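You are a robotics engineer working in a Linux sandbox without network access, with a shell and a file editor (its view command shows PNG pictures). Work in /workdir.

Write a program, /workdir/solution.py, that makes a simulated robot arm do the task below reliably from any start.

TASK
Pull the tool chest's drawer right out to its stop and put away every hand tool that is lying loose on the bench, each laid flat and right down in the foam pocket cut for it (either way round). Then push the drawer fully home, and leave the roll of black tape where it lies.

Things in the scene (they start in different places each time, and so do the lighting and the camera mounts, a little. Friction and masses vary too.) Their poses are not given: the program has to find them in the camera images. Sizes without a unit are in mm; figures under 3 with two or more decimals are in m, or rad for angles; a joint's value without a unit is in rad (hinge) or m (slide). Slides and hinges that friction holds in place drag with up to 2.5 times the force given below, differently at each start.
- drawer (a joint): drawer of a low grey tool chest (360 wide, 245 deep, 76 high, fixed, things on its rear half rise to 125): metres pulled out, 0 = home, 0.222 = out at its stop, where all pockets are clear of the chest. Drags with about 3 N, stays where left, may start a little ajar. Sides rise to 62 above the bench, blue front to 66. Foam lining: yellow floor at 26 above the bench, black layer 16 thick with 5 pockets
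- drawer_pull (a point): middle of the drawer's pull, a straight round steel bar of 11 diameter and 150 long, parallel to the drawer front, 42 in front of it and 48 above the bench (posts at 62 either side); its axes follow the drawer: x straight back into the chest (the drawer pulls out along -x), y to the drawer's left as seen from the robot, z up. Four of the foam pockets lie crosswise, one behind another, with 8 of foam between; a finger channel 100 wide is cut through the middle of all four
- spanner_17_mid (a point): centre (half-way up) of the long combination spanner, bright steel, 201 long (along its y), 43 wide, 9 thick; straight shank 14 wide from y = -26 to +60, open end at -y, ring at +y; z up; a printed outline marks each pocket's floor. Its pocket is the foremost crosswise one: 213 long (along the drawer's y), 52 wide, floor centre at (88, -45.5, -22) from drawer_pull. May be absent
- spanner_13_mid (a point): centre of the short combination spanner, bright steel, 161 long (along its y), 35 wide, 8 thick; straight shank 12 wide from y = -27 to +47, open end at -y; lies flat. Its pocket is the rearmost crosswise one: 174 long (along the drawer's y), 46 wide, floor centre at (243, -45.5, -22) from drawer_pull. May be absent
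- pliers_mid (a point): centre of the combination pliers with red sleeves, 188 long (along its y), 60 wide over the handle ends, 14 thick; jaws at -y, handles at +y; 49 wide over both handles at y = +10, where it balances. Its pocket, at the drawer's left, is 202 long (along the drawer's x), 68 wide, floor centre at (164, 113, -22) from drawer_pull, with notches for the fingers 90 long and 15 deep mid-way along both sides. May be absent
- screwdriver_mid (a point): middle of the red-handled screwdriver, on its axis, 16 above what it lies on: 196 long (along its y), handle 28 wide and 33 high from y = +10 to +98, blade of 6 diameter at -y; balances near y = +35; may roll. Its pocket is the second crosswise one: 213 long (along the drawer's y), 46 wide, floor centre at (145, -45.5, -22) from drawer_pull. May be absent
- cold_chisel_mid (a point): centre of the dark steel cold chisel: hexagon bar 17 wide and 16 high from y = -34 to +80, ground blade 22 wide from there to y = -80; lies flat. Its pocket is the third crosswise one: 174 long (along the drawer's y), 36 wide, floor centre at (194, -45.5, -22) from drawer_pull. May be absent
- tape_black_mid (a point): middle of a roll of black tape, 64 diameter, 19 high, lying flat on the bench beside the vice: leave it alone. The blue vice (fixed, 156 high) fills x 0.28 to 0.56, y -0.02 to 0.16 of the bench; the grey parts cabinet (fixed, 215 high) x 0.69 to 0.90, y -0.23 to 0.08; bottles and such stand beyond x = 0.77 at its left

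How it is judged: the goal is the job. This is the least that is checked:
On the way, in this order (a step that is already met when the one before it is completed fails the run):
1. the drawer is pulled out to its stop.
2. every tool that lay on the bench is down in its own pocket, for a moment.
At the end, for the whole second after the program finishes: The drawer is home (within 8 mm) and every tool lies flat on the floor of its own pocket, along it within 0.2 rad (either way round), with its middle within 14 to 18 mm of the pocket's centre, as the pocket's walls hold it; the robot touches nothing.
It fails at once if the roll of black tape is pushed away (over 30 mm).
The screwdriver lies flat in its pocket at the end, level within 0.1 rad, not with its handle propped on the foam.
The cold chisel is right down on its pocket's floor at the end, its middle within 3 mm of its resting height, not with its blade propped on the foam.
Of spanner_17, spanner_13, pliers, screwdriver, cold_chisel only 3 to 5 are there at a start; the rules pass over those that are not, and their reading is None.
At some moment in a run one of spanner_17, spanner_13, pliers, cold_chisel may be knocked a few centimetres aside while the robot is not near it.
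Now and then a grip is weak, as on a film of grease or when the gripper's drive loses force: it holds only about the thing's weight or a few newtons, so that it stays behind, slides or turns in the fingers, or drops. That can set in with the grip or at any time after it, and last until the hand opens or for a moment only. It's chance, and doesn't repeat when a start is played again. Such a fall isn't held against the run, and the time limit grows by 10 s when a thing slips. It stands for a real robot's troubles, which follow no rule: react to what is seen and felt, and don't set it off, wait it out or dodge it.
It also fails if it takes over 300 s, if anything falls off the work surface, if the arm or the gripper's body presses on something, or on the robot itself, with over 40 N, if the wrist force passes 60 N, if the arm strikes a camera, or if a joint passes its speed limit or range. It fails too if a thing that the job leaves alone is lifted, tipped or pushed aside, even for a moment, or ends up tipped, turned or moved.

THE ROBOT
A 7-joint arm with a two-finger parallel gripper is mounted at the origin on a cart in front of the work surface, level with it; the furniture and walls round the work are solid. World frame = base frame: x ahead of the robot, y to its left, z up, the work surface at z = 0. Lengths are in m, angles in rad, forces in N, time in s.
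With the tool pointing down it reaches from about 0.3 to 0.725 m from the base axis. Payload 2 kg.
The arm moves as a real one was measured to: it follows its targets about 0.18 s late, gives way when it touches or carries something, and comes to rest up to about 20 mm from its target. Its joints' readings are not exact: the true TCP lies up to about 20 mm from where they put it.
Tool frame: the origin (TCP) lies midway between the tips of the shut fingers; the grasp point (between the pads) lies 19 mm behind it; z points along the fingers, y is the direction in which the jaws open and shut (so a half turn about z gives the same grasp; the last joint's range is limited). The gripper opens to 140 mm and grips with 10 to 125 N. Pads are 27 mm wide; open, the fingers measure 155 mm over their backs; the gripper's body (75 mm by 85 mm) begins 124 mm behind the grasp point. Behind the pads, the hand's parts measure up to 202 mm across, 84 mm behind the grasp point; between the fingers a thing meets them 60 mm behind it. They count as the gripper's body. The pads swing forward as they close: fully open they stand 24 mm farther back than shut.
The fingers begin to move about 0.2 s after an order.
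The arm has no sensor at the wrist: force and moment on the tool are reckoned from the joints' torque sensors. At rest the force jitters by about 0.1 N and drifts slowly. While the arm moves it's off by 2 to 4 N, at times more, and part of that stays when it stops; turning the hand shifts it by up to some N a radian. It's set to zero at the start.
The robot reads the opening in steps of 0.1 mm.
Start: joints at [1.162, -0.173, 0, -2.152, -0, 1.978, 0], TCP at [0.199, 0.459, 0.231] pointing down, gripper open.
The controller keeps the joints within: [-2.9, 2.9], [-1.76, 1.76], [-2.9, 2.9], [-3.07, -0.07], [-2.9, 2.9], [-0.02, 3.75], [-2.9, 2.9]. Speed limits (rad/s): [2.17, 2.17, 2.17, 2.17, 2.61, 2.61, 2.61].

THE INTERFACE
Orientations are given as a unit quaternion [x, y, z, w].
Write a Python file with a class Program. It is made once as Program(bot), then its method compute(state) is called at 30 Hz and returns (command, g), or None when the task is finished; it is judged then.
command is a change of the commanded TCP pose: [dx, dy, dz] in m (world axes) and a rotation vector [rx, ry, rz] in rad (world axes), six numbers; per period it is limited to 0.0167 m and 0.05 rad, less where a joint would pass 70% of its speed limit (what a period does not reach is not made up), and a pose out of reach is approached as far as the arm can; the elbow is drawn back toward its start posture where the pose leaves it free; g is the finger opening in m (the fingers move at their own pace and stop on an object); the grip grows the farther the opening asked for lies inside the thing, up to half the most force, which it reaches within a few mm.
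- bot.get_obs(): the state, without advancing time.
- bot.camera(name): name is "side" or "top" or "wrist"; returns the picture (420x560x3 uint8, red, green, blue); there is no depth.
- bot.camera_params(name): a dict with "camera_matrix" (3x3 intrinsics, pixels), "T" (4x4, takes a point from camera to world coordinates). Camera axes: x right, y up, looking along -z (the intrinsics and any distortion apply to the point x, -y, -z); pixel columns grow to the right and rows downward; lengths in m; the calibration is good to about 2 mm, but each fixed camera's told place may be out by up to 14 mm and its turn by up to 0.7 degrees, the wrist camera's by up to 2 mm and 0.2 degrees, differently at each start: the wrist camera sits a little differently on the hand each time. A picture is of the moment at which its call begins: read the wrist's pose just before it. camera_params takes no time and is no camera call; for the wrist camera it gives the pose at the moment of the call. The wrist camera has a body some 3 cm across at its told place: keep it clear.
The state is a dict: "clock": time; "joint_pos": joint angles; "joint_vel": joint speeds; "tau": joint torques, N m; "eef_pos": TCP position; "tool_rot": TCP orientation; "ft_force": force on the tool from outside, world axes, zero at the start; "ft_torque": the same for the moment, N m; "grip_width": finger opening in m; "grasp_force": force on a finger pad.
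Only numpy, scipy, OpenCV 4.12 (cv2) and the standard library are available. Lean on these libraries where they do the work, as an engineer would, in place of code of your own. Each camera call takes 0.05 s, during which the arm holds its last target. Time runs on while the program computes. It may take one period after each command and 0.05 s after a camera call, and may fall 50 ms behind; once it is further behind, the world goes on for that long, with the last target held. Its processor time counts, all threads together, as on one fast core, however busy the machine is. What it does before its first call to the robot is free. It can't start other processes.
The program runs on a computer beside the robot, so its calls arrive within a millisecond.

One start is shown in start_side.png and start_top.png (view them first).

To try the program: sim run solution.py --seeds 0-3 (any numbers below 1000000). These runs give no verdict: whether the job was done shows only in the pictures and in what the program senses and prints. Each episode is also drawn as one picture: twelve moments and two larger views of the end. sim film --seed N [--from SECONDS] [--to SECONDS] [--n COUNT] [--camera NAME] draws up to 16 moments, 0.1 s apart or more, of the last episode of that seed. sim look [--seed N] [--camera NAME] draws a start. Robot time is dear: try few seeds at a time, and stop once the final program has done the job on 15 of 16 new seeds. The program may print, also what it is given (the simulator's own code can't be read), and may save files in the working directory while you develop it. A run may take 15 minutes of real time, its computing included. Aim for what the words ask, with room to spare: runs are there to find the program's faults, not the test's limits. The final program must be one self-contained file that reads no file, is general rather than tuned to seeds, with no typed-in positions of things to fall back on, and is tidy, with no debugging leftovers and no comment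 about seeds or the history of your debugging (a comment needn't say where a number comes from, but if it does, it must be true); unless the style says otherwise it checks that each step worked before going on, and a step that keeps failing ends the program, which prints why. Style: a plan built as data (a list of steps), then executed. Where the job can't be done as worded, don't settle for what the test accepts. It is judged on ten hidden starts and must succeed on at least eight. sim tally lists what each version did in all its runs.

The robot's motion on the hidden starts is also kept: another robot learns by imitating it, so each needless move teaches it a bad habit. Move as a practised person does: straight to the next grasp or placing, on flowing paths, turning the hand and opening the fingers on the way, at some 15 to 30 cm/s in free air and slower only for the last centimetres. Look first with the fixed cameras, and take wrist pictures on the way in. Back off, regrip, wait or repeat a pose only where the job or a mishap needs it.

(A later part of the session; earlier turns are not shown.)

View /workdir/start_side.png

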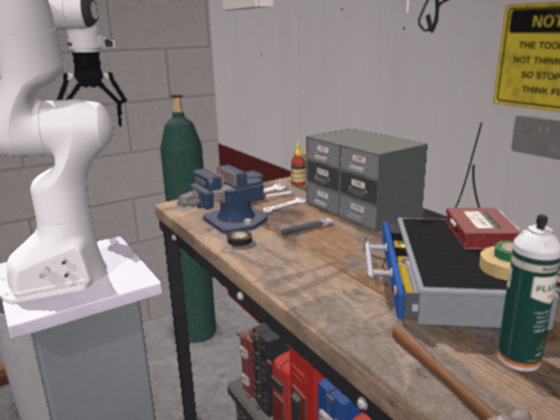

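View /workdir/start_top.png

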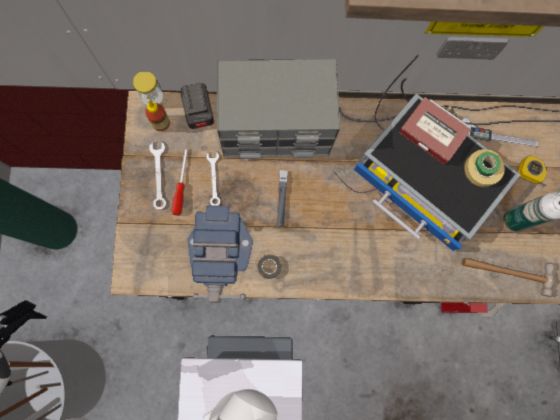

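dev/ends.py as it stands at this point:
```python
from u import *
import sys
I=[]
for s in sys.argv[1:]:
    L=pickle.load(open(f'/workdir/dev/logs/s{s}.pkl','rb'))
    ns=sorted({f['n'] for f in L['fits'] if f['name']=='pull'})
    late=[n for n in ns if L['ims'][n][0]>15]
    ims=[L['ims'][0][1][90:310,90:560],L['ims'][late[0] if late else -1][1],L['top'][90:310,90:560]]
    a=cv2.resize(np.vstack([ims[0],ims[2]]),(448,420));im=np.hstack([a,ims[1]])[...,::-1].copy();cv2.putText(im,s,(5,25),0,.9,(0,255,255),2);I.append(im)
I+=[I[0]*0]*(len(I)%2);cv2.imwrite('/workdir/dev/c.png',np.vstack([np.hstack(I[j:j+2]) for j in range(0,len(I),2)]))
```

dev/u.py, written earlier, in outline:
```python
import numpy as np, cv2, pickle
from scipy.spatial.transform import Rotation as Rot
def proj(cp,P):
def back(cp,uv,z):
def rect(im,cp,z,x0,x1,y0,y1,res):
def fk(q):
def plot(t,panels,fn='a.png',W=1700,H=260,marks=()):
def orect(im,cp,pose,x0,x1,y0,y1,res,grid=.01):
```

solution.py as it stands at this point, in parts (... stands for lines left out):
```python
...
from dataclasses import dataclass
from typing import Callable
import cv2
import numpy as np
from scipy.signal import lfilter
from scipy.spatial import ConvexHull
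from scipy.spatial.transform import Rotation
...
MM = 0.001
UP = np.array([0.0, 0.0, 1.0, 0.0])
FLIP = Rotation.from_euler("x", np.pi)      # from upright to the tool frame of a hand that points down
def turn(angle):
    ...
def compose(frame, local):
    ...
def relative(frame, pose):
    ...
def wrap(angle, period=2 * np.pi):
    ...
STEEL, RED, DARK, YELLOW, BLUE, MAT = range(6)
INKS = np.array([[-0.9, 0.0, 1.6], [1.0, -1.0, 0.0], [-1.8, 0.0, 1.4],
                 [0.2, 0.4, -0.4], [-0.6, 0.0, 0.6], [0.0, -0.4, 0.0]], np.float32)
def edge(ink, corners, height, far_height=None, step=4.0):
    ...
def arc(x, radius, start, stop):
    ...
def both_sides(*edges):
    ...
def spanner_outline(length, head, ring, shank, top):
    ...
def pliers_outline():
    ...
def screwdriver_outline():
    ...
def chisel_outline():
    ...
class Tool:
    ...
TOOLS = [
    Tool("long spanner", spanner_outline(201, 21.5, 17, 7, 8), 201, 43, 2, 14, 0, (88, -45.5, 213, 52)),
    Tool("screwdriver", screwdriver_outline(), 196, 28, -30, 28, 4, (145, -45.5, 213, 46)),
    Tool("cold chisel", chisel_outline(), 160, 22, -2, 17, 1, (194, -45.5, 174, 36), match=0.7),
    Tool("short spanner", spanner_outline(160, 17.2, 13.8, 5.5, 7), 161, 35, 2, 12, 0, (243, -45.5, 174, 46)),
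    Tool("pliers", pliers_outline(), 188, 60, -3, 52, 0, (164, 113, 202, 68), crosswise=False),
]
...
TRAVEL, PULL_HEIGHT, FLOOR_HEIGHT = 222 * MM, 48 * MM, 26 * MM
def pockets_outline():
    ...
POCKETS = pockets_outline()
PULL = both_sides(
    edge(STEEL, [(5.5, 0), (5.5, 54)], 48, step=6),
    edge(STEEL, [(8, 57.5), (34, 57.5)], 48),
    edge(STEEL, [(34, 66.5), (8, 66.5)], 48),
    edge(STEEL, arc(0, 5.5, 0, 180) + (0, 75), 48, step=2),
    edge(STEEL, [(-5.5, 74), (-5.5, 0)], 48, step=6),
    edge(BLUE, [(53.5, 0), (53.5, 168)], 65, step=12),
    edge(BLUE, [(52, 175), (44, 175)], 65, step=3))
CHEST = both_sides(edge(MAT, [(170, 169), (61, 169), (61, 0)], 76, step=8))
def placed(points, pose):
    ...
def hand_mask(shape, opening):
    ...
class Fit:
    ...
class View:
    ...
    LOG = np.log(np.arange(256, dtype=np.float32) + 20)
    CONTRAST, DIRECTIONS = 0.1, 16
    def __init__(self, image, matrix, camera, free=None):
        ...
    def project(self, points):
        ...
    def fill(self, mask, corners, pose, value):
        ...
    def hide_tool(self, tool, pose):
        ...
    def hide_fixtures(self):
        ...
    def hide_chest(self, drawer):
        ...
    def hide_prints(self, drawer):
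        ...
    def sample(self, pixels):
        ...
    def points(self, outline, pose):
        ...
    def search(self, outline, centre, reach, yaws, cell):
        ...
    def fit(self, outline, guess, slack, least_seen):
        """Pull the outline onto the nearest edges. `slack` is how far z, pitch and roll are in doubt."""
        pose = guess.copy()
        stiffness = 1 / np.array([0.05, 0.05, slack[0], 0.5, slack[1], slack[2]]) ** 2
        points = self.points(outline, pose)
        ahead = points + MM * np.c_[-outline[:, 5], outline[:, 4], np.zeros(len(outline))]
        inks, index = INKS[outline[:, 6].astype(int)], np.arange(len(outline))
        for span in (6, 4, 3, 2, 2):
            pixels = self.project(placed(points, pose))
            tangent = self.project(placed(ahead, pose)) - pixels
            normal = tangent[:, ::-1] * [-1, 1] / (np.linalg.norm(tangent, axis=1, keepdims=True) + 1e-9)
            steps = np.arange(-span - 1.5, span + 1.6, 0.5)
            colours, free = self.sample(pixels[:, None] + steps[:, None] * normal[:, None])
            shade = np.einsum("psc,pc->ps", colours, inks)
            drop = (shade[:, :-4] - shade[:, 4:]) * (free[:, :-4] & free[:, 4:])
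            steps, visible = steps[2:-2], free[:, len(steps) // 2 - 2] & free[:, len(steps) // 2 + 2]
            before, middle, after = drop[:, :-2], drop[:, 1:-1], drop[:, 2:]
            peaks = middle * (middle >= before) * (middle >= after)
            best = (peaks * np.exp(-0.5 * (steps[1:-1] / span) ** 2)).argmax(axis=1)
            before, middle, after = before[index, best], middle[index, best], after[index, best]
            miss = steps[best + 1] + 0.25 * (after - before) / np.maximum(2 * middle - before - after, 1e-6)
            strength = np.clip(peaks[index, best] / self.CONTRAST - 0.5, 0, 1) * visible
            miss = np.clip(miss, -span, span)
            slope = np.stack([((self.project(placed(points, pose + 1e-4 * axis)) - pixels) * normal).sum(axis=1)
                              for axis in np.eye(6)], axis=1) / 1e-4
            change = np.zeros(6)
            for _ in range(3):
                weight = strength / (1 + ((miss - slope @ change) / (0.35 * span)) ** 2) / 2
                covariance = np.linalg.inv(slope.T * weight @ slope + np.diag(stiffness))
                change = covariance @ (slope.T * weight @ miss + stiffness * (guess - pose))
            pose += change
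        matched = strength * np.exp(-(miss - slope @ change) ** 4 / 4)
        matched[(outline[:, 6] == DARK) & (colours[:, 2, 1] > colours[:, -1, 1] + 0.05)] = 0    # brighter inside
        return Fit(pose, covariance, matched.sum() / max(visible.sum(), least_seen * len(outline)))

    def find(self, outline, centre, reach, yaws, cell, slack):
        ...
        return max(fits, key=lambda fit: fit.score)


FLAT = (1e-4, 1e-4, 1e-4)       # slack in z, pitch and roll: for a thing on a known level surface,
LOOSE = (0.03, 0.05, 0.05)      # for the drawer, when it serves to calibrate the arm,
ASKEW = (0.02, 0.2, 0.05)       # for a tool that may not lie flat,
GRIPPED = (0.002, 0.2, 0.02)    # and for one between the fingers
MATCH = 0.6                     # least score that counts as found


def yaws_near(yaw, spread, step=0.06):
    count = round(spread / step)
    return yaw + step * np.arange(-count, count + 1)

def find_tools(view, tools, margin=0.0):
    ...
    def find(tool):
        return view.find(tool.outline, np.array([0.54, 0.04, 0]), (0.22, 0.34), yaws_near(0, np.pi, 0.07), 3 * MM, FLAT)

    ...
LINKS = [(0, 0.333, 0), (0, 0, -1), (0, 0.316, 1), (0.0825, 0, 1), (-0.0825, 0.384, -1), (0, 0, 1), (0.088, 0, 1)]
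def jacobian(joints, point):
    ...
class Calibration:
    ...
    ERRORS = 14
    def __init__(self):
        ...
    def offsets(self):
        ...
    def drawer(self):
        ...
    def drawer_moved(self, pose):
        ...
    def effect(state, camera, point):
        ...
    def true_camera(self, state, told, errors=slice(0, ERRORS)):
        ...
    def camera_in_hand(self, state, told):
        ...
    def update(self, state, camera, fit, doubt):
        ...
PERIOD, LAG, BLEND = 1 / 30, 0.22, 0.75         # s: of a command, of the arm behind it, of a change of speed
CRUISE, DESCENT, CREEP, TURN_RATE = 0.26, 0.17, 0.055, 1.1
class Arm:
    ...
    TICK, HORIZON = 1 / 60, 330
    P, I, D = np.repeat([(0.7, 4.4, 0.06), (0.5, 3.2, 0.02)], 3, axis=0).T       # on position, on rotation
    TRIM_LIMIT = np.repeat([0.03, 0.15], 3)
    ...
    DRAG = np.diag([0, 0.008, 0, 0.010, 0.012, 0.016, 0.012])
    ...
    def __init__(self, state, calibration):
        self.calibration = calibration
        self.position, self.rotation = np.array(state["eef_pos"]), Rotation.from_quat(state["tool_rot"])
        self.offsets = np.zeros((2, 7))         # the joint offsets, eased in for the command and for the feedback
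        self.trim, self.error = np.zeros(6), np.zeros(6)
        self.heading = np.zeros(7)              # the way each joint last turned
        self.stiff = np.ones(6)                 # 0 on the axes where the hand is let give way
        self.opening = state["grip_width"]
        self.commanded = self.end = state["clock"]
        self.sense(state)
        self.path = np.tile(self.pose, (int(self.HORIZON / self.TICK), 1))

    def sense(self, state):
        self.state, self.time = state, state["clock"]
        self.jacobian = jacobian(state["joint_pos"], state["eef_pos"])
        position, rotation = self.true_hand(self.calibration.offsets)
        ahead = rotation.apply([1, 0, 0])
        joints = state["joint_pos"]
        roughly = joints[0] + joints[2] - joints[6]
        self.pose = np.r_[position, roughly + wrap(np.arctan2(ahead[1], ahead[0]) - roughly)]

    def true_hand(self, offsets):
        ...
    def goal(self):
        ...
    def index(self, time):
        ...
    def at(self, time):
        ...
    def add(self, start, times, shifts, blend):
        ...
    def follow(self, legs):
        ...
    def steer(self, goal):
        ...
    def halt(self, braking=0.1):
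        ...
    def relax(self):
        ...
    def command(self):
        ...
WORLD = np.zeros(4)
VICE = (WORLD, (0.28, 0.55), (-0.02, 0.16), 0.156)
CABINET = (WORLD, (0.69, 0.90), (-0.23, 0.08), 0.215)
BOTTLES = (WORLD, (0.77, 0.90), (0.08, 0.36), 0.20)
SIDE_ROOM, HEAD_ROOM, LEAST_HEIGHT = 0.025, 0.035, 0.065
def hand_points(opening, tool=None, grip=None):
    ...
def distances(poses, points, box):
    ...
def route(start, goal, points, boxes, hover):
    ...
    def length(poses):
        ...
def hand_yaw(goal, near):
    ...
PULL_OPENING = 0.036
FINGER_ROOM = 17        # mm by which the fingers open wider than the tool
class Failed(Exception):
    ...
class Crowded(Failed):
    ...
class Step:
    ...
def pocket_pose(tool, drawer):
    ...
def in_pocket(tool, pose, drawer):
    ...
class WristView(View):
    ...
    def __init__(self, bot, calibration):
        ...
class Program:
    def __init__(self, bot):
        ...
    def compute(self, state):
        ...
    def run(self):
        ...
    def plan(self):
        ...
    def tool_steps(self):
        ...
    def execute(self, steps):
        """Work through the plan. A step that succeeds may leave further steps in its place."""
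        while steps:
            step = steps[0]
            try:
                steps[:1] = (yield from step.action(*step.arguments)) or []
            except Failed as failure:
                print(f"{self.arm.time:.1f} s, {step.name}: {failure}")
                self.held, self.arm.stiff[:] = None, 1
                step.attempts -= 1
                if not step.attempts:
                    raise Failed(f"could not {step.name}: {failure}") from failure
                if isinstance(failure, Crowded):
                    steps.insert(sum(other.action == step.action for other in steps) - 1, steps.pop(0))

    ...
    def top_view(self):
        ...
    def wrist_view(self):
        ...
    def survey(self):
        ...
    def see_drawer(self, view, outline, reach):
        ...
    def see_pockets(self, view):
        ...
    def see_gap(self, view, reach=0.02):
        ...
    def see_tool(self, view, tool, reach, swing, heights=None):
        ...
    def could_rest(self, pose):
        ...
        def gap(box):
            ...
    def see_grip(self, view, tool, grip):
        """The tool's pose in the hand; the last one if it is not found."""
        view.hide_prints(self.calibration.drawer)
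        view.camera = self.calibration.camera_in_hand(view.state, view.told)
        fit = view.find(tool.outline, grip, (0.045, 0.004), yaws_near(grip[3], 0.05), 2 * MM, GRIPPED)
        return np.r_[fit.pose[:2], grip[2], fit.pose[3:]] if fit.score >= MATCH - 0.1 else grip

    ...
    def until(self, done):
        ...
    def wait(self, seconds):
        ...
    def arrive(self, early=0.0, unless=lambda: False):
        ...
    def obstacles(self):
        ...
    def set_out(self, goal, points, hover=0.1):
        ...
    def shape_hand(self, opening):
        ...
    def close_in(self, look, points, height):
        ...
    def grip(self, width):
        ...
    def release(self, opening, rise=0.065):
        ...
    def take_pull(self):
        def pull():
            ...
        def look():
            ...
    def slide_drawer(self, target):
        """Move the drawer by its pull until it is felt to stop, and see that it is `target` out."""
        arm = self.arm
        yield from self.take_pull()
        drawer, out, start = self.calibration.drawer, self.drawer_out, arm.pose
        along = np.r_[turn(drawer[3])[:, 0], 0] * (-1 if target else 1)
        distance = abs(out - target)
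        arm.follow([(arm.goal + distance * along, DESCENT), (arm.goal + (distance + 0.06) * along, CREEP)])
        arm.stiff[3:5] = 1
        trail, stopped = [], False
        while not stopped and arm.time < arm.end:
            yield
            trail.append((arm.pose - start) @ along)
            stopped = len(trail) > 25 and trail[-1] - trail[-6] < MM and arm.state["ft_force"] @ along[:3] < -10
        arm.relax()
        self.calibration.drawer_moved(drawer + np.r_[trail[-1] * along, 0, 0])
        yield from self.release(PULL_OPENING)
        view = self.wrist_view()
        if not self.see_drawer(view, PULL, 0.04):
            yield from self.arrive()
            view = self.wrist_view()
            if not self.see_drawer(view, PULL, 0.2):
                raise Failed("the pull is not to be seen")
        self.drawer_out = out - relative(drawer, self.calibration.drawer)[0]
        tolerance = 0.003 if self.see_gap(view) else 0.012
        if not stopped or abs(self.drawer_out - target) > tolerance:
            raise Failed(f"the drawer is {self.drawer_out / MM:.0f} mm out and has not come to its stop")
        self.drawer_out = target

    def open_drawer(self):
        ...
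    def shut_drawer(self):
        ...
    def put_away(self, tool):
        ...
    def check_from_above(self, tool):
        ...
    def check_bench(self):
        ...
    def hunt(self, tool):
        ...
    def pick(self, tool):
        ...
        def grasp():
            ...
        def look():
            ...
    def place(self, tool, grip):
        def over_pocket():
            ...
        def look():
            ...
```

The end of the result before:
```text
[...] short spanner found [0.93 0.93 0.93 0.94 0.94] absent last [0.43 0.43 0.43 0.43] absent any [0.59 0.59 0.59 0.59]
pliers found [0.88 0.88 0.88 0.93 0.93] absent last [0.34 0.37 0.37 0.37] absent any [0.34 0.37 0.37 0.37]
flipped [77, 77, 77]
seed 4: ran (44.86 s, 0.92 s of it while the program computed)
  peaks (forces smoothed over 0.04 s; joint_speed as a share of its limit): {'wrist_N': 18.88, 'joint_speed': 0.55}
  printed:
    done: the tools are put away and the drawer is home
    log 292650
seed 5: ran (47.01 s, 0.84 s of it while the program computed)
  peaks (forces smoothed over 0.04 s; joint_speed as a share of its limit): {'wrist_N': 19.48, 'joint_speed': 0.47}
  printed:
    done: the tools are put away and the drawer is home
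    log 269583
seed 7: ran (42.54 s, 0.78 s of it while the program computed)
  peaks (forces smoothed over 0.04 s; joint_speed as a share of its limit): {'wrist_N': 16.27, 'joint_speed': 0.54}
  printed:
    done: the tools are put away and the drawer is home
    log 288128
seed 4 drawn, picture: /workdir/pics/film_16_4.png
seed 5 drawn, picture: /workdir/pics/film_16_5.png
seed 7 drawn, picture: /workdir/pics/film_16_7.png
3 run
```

```bash
cd /workdir/dev; python3 ends.py 4 5 6 7; python3 rep.py 6 28 42 | cut -c1-120; cp b.png b6.png; python3 rep.py 5 | cut -c1-120; cat > t5.py <<'E'
from u import *
import sys;sys.path.insert(0,'..')
import solution as S
cp=pickle.load(open('s0.pkl','rb'))['top'][1]
im=cv2.imread('top/77.png');v=S.View(im[...,::-1].copy(),cp['camera_matrix'],cp['T']);v.hide_fixtures();ol=S.TOOLS[2].outline
for y in(0,np.pi):
    f=v.find(ol,np.array([.62,.1,0]),(.22,.1),S.yaws_near(y,.3),.003,S.FLAT);print(f.pose,f.score)
E
python3 t5.py
```

View /workdir/dev/c.png

View /workdir/dev/b6.png

View /workdir/dev/b.png

```text
 29.8 #18 cold chisel   1.00 [665.6 249.    0. ] [-0.006 -0.    -0.   ] d [10.4 -7.3 -0. ] 10ms
 30.2 #19 cold chisel   1.00 [665.7 249.9   0. ] [-0.004 -0.     0.   ] d [0.1 0.9 0. ] 14ms
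 32.5 #20 cold chisel   1.00 [664.7 250.9  -1.6] [ 0.028 -0.021 -0.   ] d [ 1.5  1.1 -1.6] 19ms
 32.5 #21 cold chisel   1.00 [664.7 250.9  -1.9] [ 0.029 -0.012 -0.   ] d [-0.  -0.1 -0.3] 16ms
 33.5 #22 cold chisel   1.00 [664.6 251.2  -1.3] [ 0.03  -0.03  -0.002] d [-0.1  0.3  0.6] 15ms
 38.4 #23 pockets       0.94 [ 378.6 -293.4    1.3] [-0.679 -0.002  0.001] d [0.1 0.5 1.3] 22ms
 38.4 #23 cold chisel   1.00 [ 1.6  0.1 -2.4] [-0.001 -0.021  0.   ] d [ 0.2  0.1 -0.1] 11ms
 38.8 #24 pockets       0.97 [ 378.6 -293.4    0.4] [-0.677 -0.001  0.003] d [ 0.1 -0.2  0.4] 19ms
 38.8 #24 cold chisel   1.00 [ 1.6  0.3 -2.3] [ 0.002 -0.017  0.   ] d [-0.   0.2 -0. ] 12ms
 40.0 #25 cold chisel   0.98 [ 502.5 -449.    24.9] [ 0.897 -0.016 -0.001] d [-0.3  0.9 -1.1] 12ms
 40.0 #26 pliers        1.00 [421.7 271.2  -0. ] [-0.059 -0.    -0.   ] d [-0.  0. -0.] 32ms
cal [ 0.0004  0.0095 -0.0006 -0.0048  0.0148 -0.0083 -0.0077 -0.0004 -0.0002  0.0002  0.      0.     -0.    ] out 0.222
  0.0 # 0 pull          0.99 [ 554.9 -409.9   -0. ] [-0.685  0.     0.   ] d [ 4.9 -9.9 -0. ] 71ms
  0.0 # 0 chest         0.79 [ 559.3 -408.1    0. ] [-0.685 -0.    -0.   ] d [4.3 1.8 0. ] 12ms
  0.0 # 0 long spanner  0.97 [638.6 165.9  -0. ] [0.111 0.    0.   ] d [ 98.6 125.9  -0. ] 94ms
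  0.0 # 0 screwdriver   0.50 [753.3 353.3  -0. ] [-0.154  0.    -0.   ] d [213.3 313.3  -0. ] 100ms
  0.0 # 0 cold chisel   0.27 [400.7 268.7   0. ] [-0.082 -0.     0.   ] d [-139.3  228.7    0. ] 87ms
  0.0 # 0 short spanner 0.96 [633.3  87.    0. ] [ 0.107 -0.     0.   ] d [93.3 47.   0. ] 98ms
  0.0 # 0 pliers        0.99 [426.5 263.6  -0. ] [-0.007  0.    -0.   ] d [-113.5  223.6   -0. ] 76ms
  0.0 # 0 cold chisel   0.16 [632.5  85.8  -0. ] [ 0.055 -0.    -0.   ] d [92.5 45.8 -0. ] 85ms
  0.0 # 0 cold chisel   0.43 [701.   30.6   0. ] [ 1.595 -0.    -0.   ] d [161.   -9.4   0. ] 87ms
  4.8 # 1 pull          0.99 [ 559.2 -427.1    6.5] [-0.683  0.002  0.008] d [  4.3 -17.2   6.5] 23ms
  4.8 # 1 chest         0.92 [ 558.1 -436.     0. ] [-0.683  0.    -0.   ] d [ 0.4 -9.4  0. ] 12ms
  5.1 # 2 pull          0.99 [ 556.  -424.2    0.6] [-0.689  0.004 -0.01 ] d [-0.   1.   0.6] 24ms
  5.1 # 2 chest         1.00 [ 542.2 -444.4    0. ] [-0.683  0.    -0.   ] d [-20.7 -15.2   0. ] 8ms
  9.1 # 3 pull          0.98 [ 388.1 -280.5   -1.3] [-0.68   0.004  0.008] d [ 3.2  2.9 -1.3] 16ms
  9.1 # 3 chest         0.00 [ 541.  -441.3    0. ] [-0.679  0.     0.   ] d [-21. -21.   0.] 4ms
  9.1 # 4 short spanner 0.97 [637.4  77.3   0. ] [ 0.107 -0.     0.   ] d [0. 0. 0.] 32ms
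  9.8 # 5 pockets       0.93 [ 388.5 -282.9    0.2] [-0.686 -0.014 -0.012] d [-0.4 -2.4  0.2] 23ms
 11.5 # 6 short spanner 0.99 [638.   78.8   0. ] [ 0.085 -0.    -0.   ] d [ 0.6  1.5 -0. ] 14ms
 11.9 # 7 short spanner 0.95 [637.5  80.9  -0. ] [0.097 0.    0.   ] d [-0.6  2.2 -0. ] 10ms
 16.7 # 8 pockets       0.97 [ 386.5 -281.4    0. ] [-0.698 -0.004 -0.011] d [ 0.6 -0.6  0. ] 26ms
 16.7 # 8 short spanner 0.76 [-2.   1.9 -1.6] [ 0.027 -0.07   0.   ] d [ 1.1  1.9 -0.2] 12ms
 17.1 # 9 pockets       0.98 [ 388.1 -279.2   -0.4] [-0.694  0.001 -0.007] d [ 0.2  0.2 -0.4] 22ms
 17.1 # 9 short spanner 0.79 [-1.9  1.8 -1.7] [ 0.023 -0.066  0.001] d [ 0.1 -0.2 -0.2] 12ms
 18.3 #10 short spanner 0.75 [ 550.4 -468.3   23.5] [ 0.856 -0.023  0.006] d [ 1.2 -1.3 -2.5] 12ms
 18.3 #11 long spanner  0.97 [642.6 156.3  -0. ] [0.111 0.    0.   ] d [-0.  0. -0.] 33ms
 21.3 #12 long spanner  0.97 [644.2 164.2  -0. ] [0.103 0.    0.   ] d [1.6 7.9 0. ] 15ms
 22.0 #13 long spanner  0.80 [643.5 165.6  -0. ] [0.109 0.    0.   ] d [-0.7  1.4 -0. ] 16ms
 26.7 #14 pockets       0.91 [ 388.1 -279.1   -0.1] [-0.691 -0.006 -0.003] d [-0.7 -1.1 -0.1] 18ms
 26.7 #14 long spanner  0.70 [-3.2  2.2 -1.7] [ 0.021 -0.007  0.001] d [ 0.2  2.2 -0.1] 12ms
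 27.0 #15 pockets       0.92 [ 387.1 -279.5   -1.2] [-0.686 -0.009  0.003] d [-0.2 -1.  -1.2] 22ms
 27.0 #15 long spanner  0.70 [-3.2 -1.  -1.6] [-0.016 -0.004  0.001] d [-0.  -3.2 -0.1] 16ms
 28.2 #16 long spanner  0.74 [ 425.2 -367.6   23. ] [0.896 0.03  0.002] d [-1.   0.9 -3. ] 12ms
 28.2 #17 pliers        0.99 [430.6 254.   -0. ] [-0.006  0.    -0.   ] d [ 0.  0. -0.] 35ms
 31.3 #18 pliers        0.99 [428.4 264.2  -0. ] [-0.013 -0.    -0.   ] d [-2.2 10.2 -0. ] 13ms
 32.0 #19 pliers        0.96 [427.8 264.2  -0. ] [-0.015 -0.     0.   ] d [-0.6  0.  -0. ] 12ms
 36.4 #20 pockets       0.84 [ 387.6 -276.6   -2.3] [-0.687 -0.013 -0.001] d [ 0.8  1.9 -2.3] 20ms
 36.4 #20 pliers        0.91 [-5.1  0.2 -4.1] [-0.008 -0.018  0.002] d [-6.5  0.2 -3.1] 12ms
 36.7 #21 pockets       0.84 [ 387.2 -276.    -0.9] [-0.688 -0.011 -0.004] d [ 0.5  0.5 -0.9] 20ms
 36.7 #21 pliers        0.89 [-5.2  0.1 -4.1] [-0.01  -0.009  0.005] d [-0.  -0.1 -3.1] 16ms
 37.9 #22 pliers        0.84 [ 587.7 -290.5   24.9] [-0.696 -0.009  0.005] d [-0.2 -0.1 -1.1] 14ms
 37.9 #23 screwdriver   0.51 [757.1 343.8  -0. ] [-0.166  0.     0.   ] d [217.1 303.8  -0. ] 83ms
 37.9 #23 cold chisel   0.68 [ 653.7 -188.9    0. ] [-0.303  0.     0.   ] d [ 113.7 -228.9    0. ] 92ms
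 40.1 #24 pull          0.96 [ 387.6 -275.5   -2.1] [-0.682 -0.001  0.016] d [ 0.5  0.  -2.1] 20ms
 40.1 #24 chest         0.00 [ 538.3 -436.8    0. ] [-0.684  0.     0.   ] d [-21. -21.   0.] 8ms
 40.5 #25 pull          0.98 [ 387.9 -275.4   -2.1] [-0.683 -0.002  0.014] d [ 0.7  0.1 -2.1] 15ms
 40.5 #25 chest         0.00 [ 538.8 -436.6    0. ] [-0.684  0.     0.   ] d [-21. -21.   0.] 8ms
 44.5 #26 pull          0.96 [ 559.9 -415.4   -1.3] [-0.68   0.002  0.01 ] d [-0.2  0.4 -1.3] 21ms
 44.5 #26 chest         0.76 [ 570.8 -402.1    0. ] [-0.683  0.     0.   ] d [11.  13.4  0. ] 8ms
cal [ 0.0001  0.0042  0.0028 -0.0052  0.0176 -0.0115 -0.0127 -0.0005  0.0002  0.0004 -0.0001 -0.0008 -0.    ] out 0.0
[ 0.6704  0.1071 -0.      0.0584  0.     -0.    ] 0.9020032371786767
[0.6361 0.105  0.     3.2017 0.     0.    ] 0.9158196118372
```

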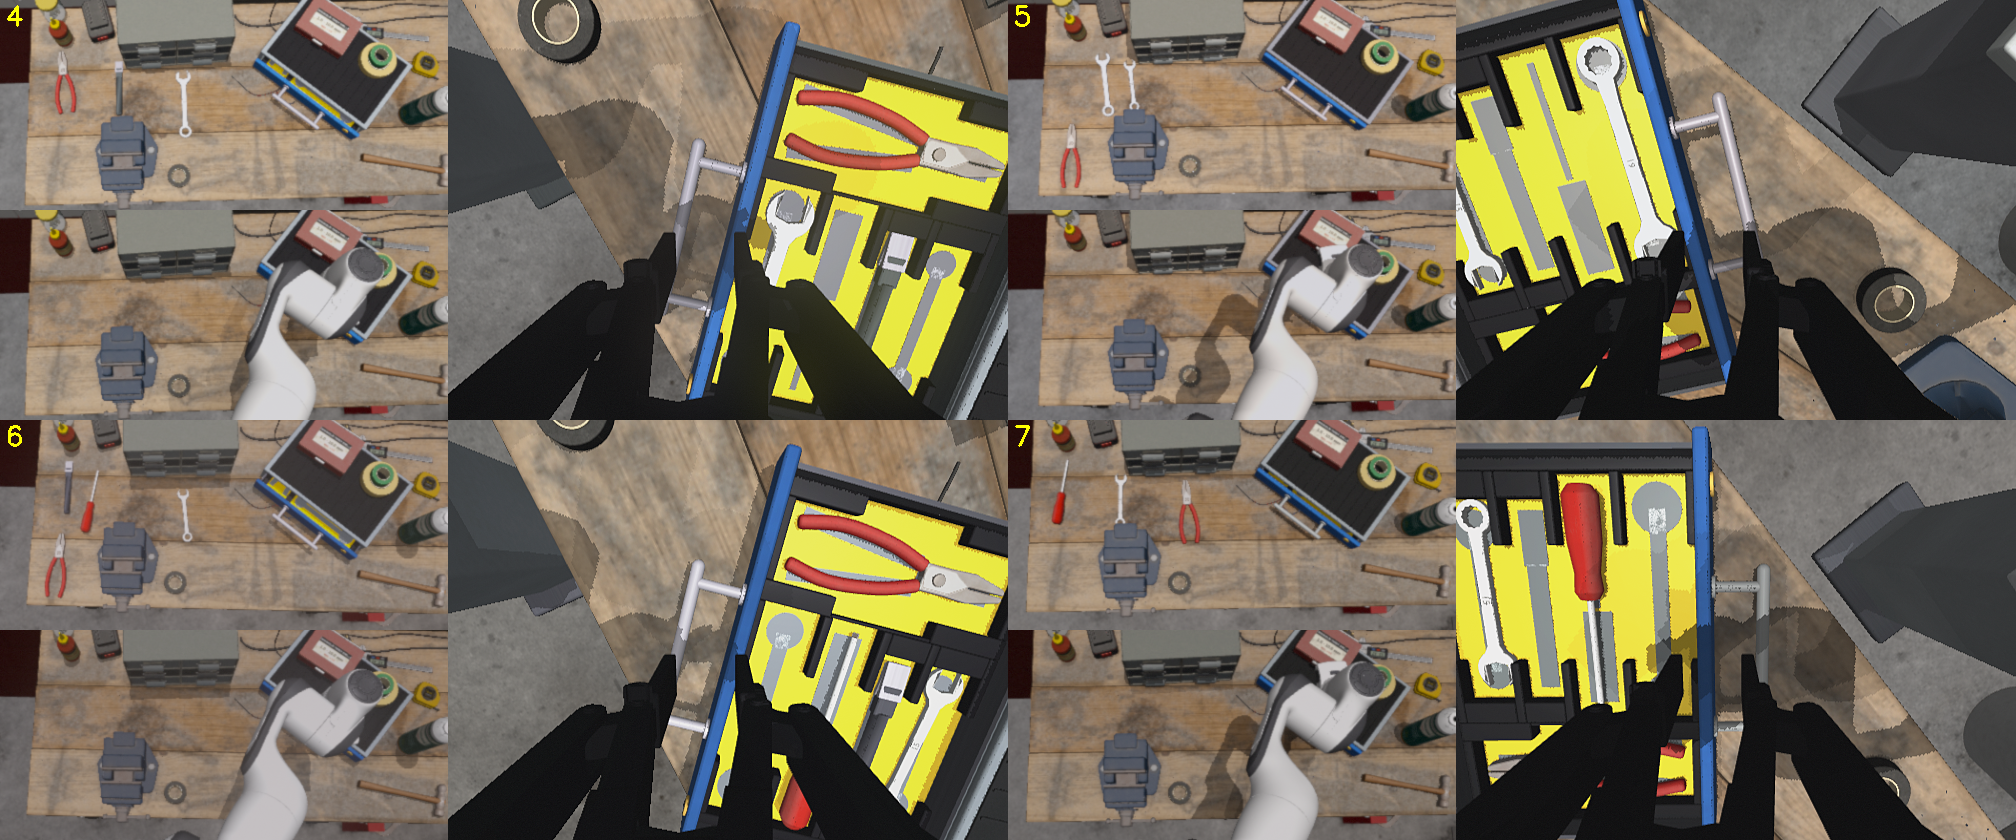

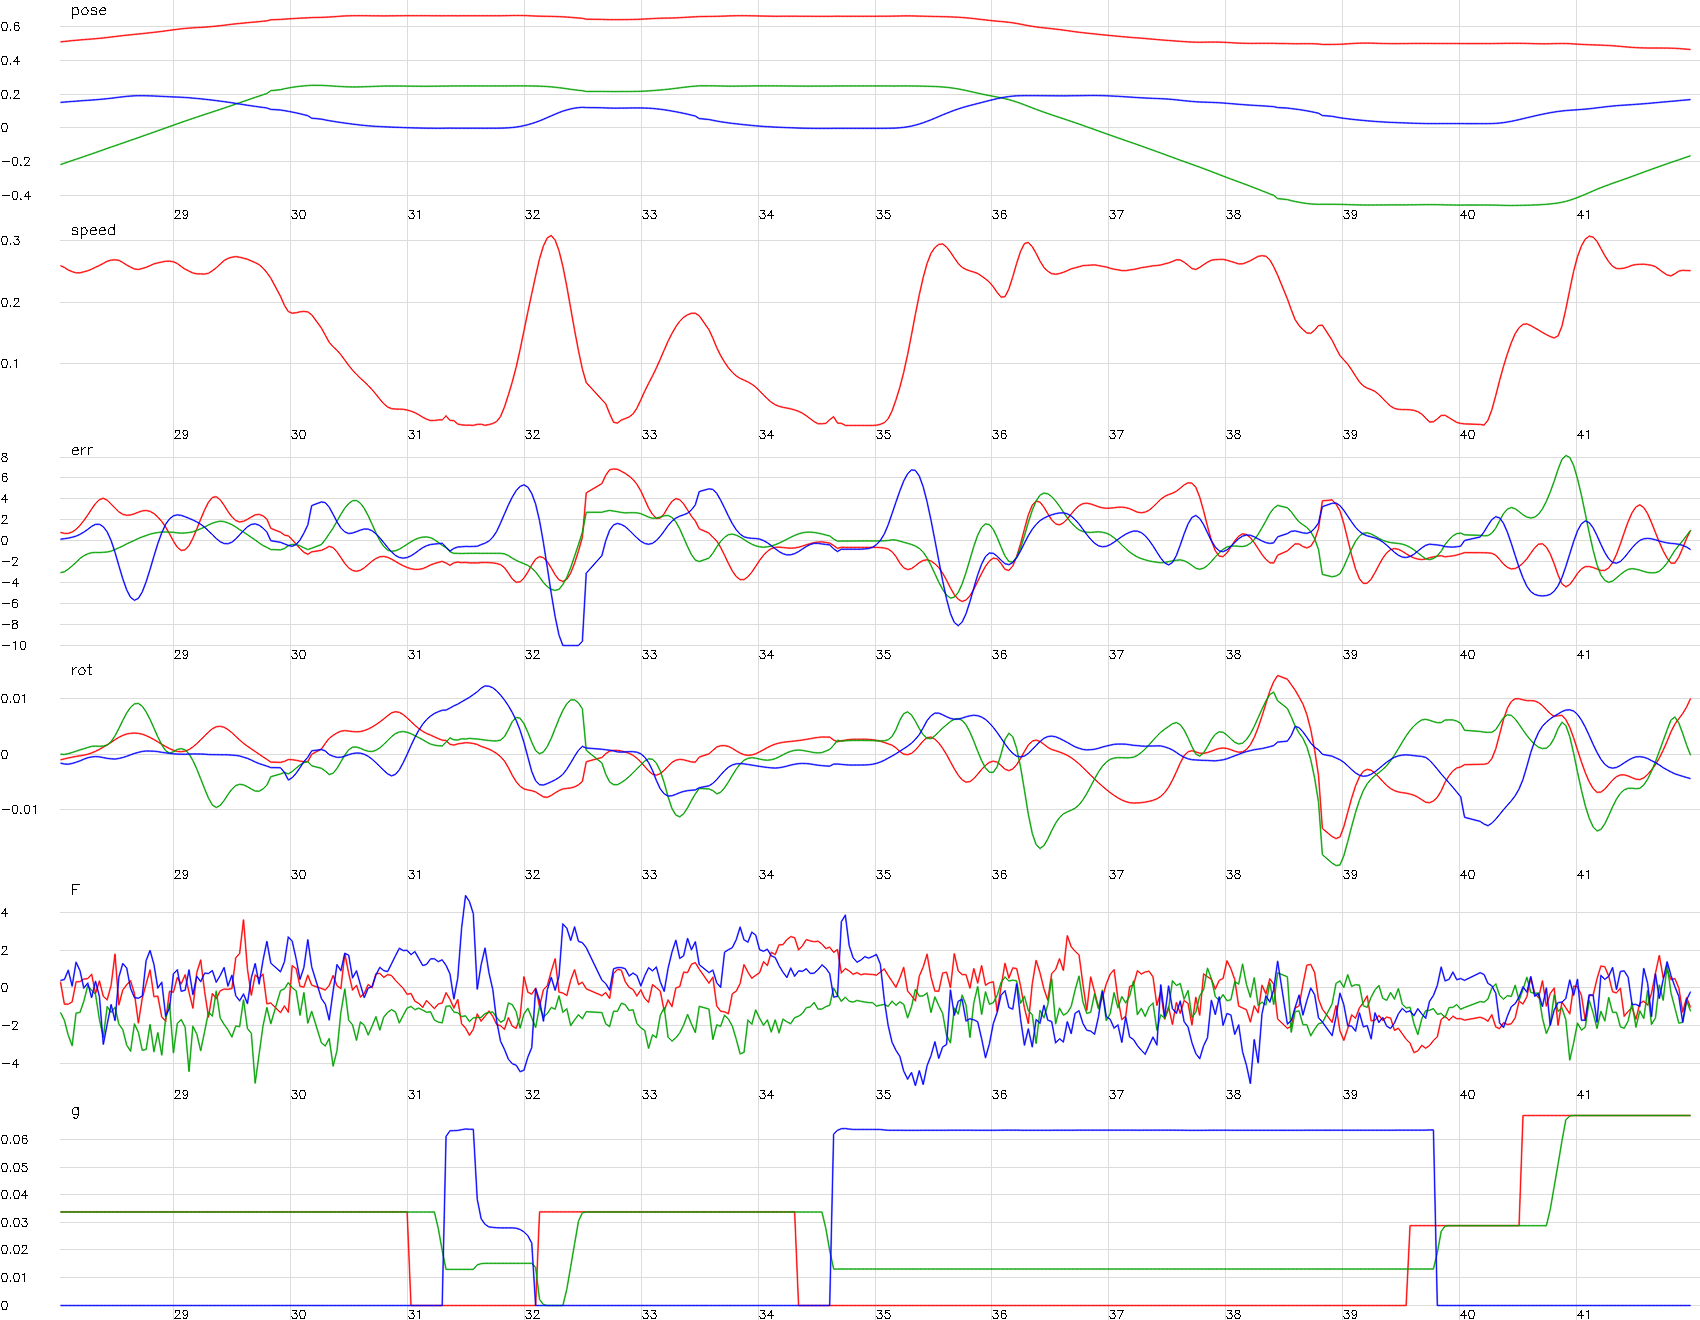

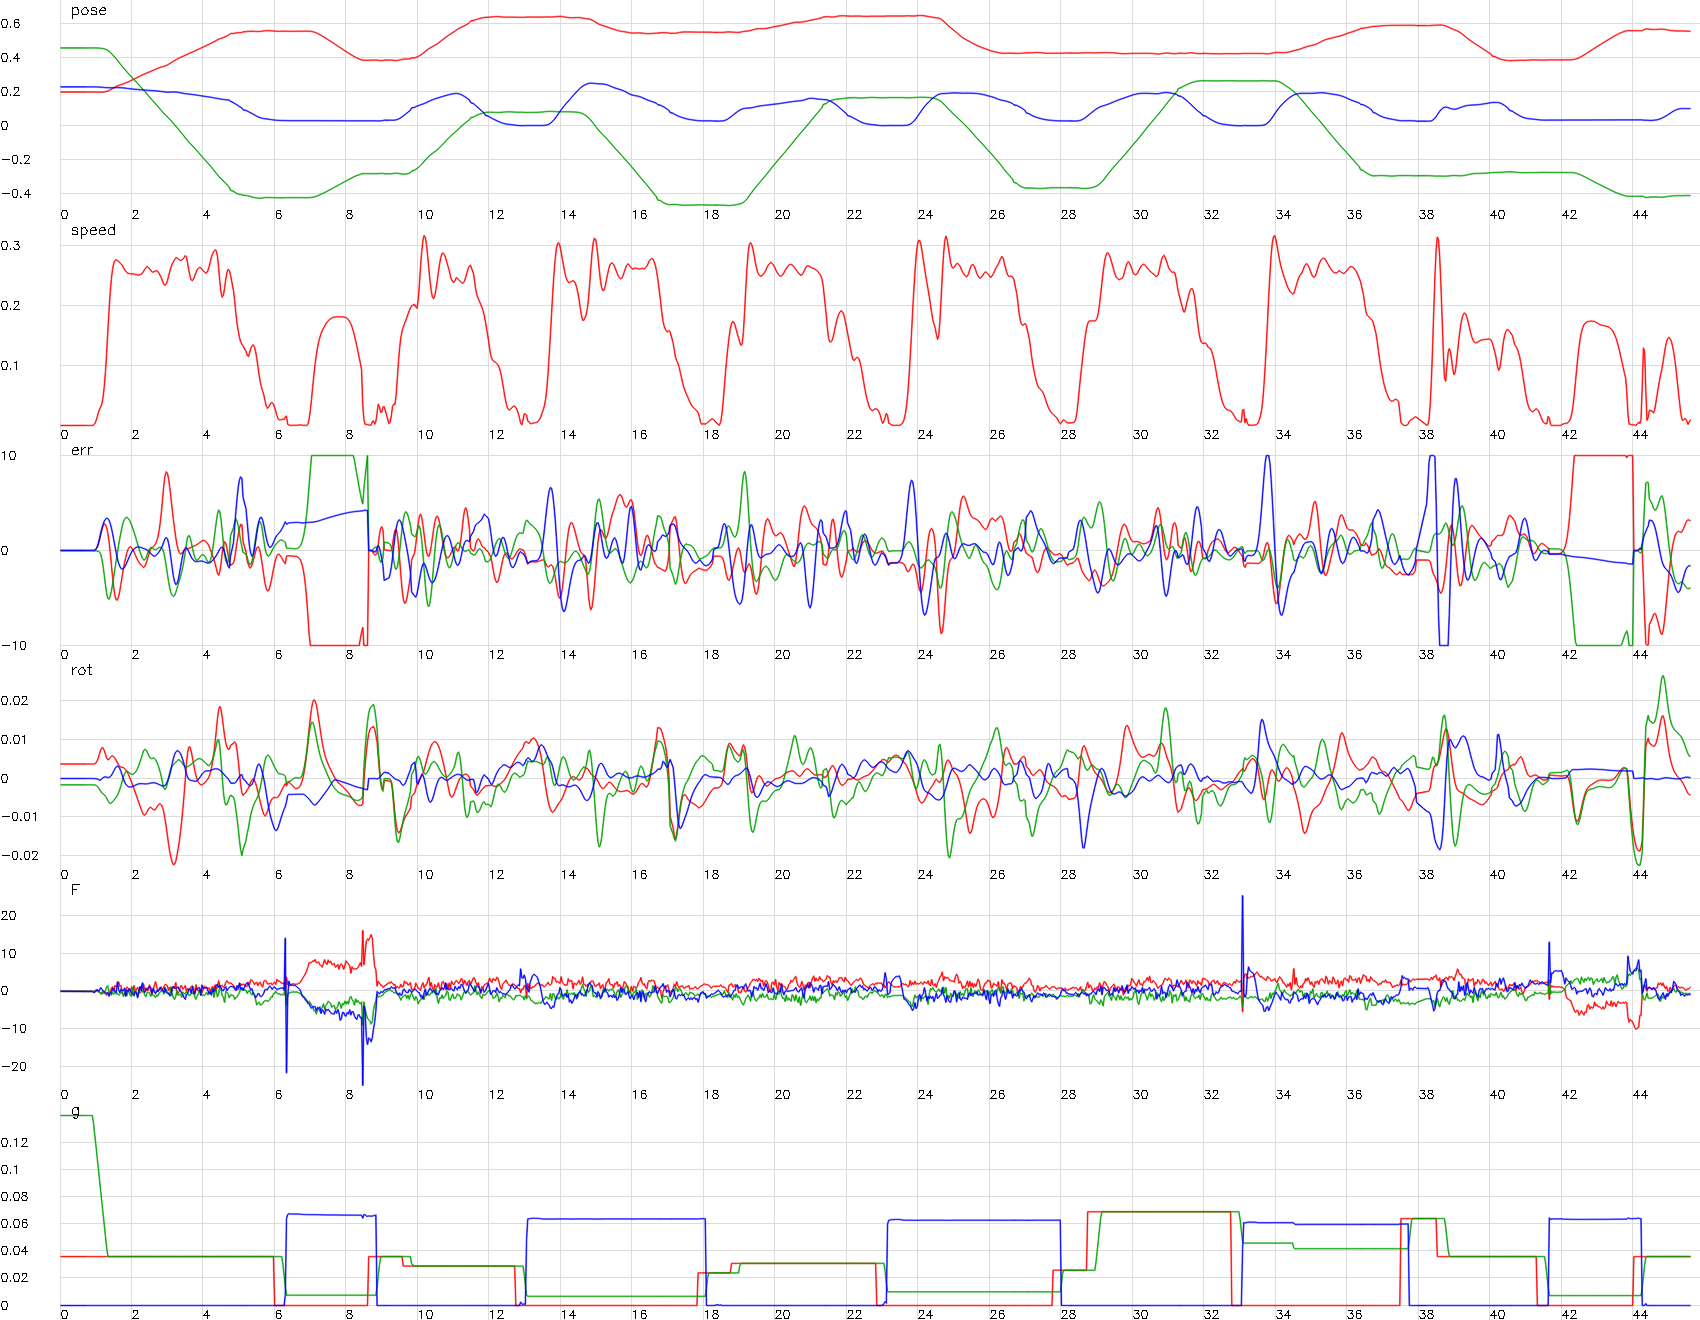

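```bash
cd /workdir; python3 - <<'E'
s=open('solution.py').read()
def rep(a,b):
    global s
    assert s.count(a)==1,(a,s.count(a)); s=s.replace(a,b)
a=s.index("FLAT = (");b=s.index("MATCH = 0.6")
s=s[:a]+'''# How far a fit may stray from its guess in z, yaw, pitch and roll:
FLAT = (1e-4, 0.5, 1e-4, 1e-4)          # for a thing on a known level surface,
LOOSE = (0.03, 0.5, 0.05, 0.05)         # for the drawer, when it serves to calibrate the arm,
ASKEW = (0.02, 0.5, 0.2, 0.05)          # for a tool that may not lie flat,
GRIPPED = (0.002, 0.002, 0.2, 0.02)     # and for one that the pads hold in line.
'''+s[b:]
rep("MATCH = 0.6                     #","MATCH = 0.6                             #")
rep("np.array([0.05, 0.05, slack[0], 0.5, slack[1], slack[2]])","np.array([0.05, 0.05, *slack])")
rep('''"""Pull the outline onto the nearest edges. `slack` is how far z, pitch and roll are in doubt."""''','''"""Pull the outline onto the nearest edges in the picture."""''')
rep("(0.045, 0.004), yaws_near(grip[3], 0.05), 2 * MM, GRIPPED)","(0.045, 0.004), [np.pi * round(grip[3] / np.pi)], 2 * MM, GRIPPED)")
rep("yaws_near(0, np.pi, 0.07), 3 * MM, FLAT)","yaws_near(0, np.pi, 0.09), 4 * MM, FLAT)")
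rep('''        self.state, self.time = state, state["clock"]
''','''        self.time += min(state["clock"] - self.state["clock"], 0.08)    # the path waits for a long computation
        self.state = state
''')
rep('self.commanded = self.end = state["clock"]','self.time = self.commanded = self.end = 0.0\n        self.state = state')
rep("(arm.goal + distance * along, DESCENT)","(arm.goal + max(0, distance - 0.01) * along, DESCENT)")
rep('print(f"{self.arm.time:.1f} s, {step.name}: {failure}")','''print(f"{self.arm.state['clock']:.1f} s, {step.name}: {failure}")''')
open('solution.py','w').write(s)
E
cd dev; OPENBLAS_NUM_THREADS=1 python3 t2.py
cat > inj.py <<'E'

_Log=Program
class Program(_Log):
    k=0;until_=0;done_=set()
    def compute(s,st):
        r=super().compute(st)
        if r is None: return r
        if s.held and len(s.stowed) not in s.done_ and len(s.stowed)<len(DROPS):
            d=DROPS[len(s.stowed)]
            if d is not None and (s.arm.pose[2]>.1 and s.arm.pose[1]<d if d>-1 else np.linalg.norm((s.arm.pose-s.arm.goal)[:2])<-d-1):
                s.done_.add(len(s.stowed));s.until_=st['clock']+.12;s.g_=s.held+.015;print('inject',round(st['clock'],1),s.arm.pose.round(3))
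        return (r[0],s.g_) if st['clock']<s.until_ else r
E
cat > inj.sh <<'E'
#!/bin/bash
cd /workdir; (cat solution.py dev/wrap.py; echo "DROPS=[$2]"; cat dev/inj.py) > dev/injected.py; sim run dev/injected.py --seeds $1 | tee dev/last.txt
awk '/^seed [0-9]+: /{s=$2; sub(":","",s)} /^ +log /{print "cp dev/logs/" $2 ".pkl dev/logs/s" s ".pkl; rm dev/logs/" $2 ".pkl"}' dev/last.txt | bash
E
chmod +x inj.sh; ./inj.sh 77 "-1.09,-0.03,-0.15,-1.09,0.14"
```

```text
long spanner found [0.7  0.73 0.74 0.75 0.82] absent last [0.42 0.43 0.48 0.5 ] absent any [0.66 0.69 0.7  0.7 ]
screwdriver found [0.93 0.93 0.93 0.94 0.94] absent last [0.52 0.52 0.52 0.53] absent any [0.53 0.53 0.55 0.55]
cold chisel found [0.86 0.86 0.86 0.89 0.89] absent last [0.5  0.5  0.53 0.55] absent any [0.5  0.5  0.53 0.55]
short spanner found [0.93 0.93 0.93 0.94 0.94] absent last [0.36 0.38 0.38 0.42] absent any [0.59 0.59 0.59 0.6 ]
pliers found [0.88 0.88 0.88 0.93 0.93] absent last [0.34 0.37 0.37 0.37] absent any [0.35 0.37 0.37 0.37]
flipped [9, 77, 77, 77]
seed 77: stopped at 110.56 s: the program stopped with an error, or used up its computing time (110.56 s, 0.38 s of it while the program computed)
  peaks (forces smoothed over 0.04 s; joint_speed as a share of its limit): {'wrist_N': 19.64, 'joint_speed': 0.58}
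  printed:
    Traceback (most recent call last):
      File "/workdir/dev/injected.py", line 1091, in compute
        r=super().compute(st)
      File "/workdir/dev/injected.py", line 1083, in compute
        _p.dump(_L,open(f'/workdir/dev/logs/{h}.pkl','wb'));print('log',h);return None
        ~~~~~~~^^^^^^^^^^^^^^^^^^^^^^^^^^^^^^^^^^^^^^^^^^^^
    OSError: [Errno 27] File too large
    inject 13.9 [ 0.553 -0.385  0.113  0.664]
    14.4 s, put away the short spanner: it slipped out of the fingers
    inject 26.0 [ 0.616 -0.033  0.248  0.218]
    26.5 s, put away the cold chisel: it slipped out of the fingers
    33.9 s, put away the cold chisel: it is not down in its pocket
    39.9 s, put away the cold chisel: the fingers missed it
    44.1 s, put away the cold chisel: it is not down in its pocket
    inject 56.2 [ 0.551 -0.152  0.173 -0.506]
    56.7 s, put away the pliers: it slipped out of the fingers
    60.2 s, put away the pliers: it slipped out of the fingers
    63.3 s, put away the pliers: something is in the way of the fingers
    68.2 s, put away the long spanner: it slipped out of the fingers
    inject 84.6 [ 0.446 -0.35   0.139  0.77 ]
    85.1 s, put away the screwdriver: it slipped out of the fingers
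    inject 97.2 [ 0.575 -0.286  0.107 -0.505]
    97.7 s, put away the pliers: it slipped out of the fingers
    done: the tools are put away and the drawer is home
seed 77 drawn, picture: /workdir/pics/film_17_77.png
1 run
```

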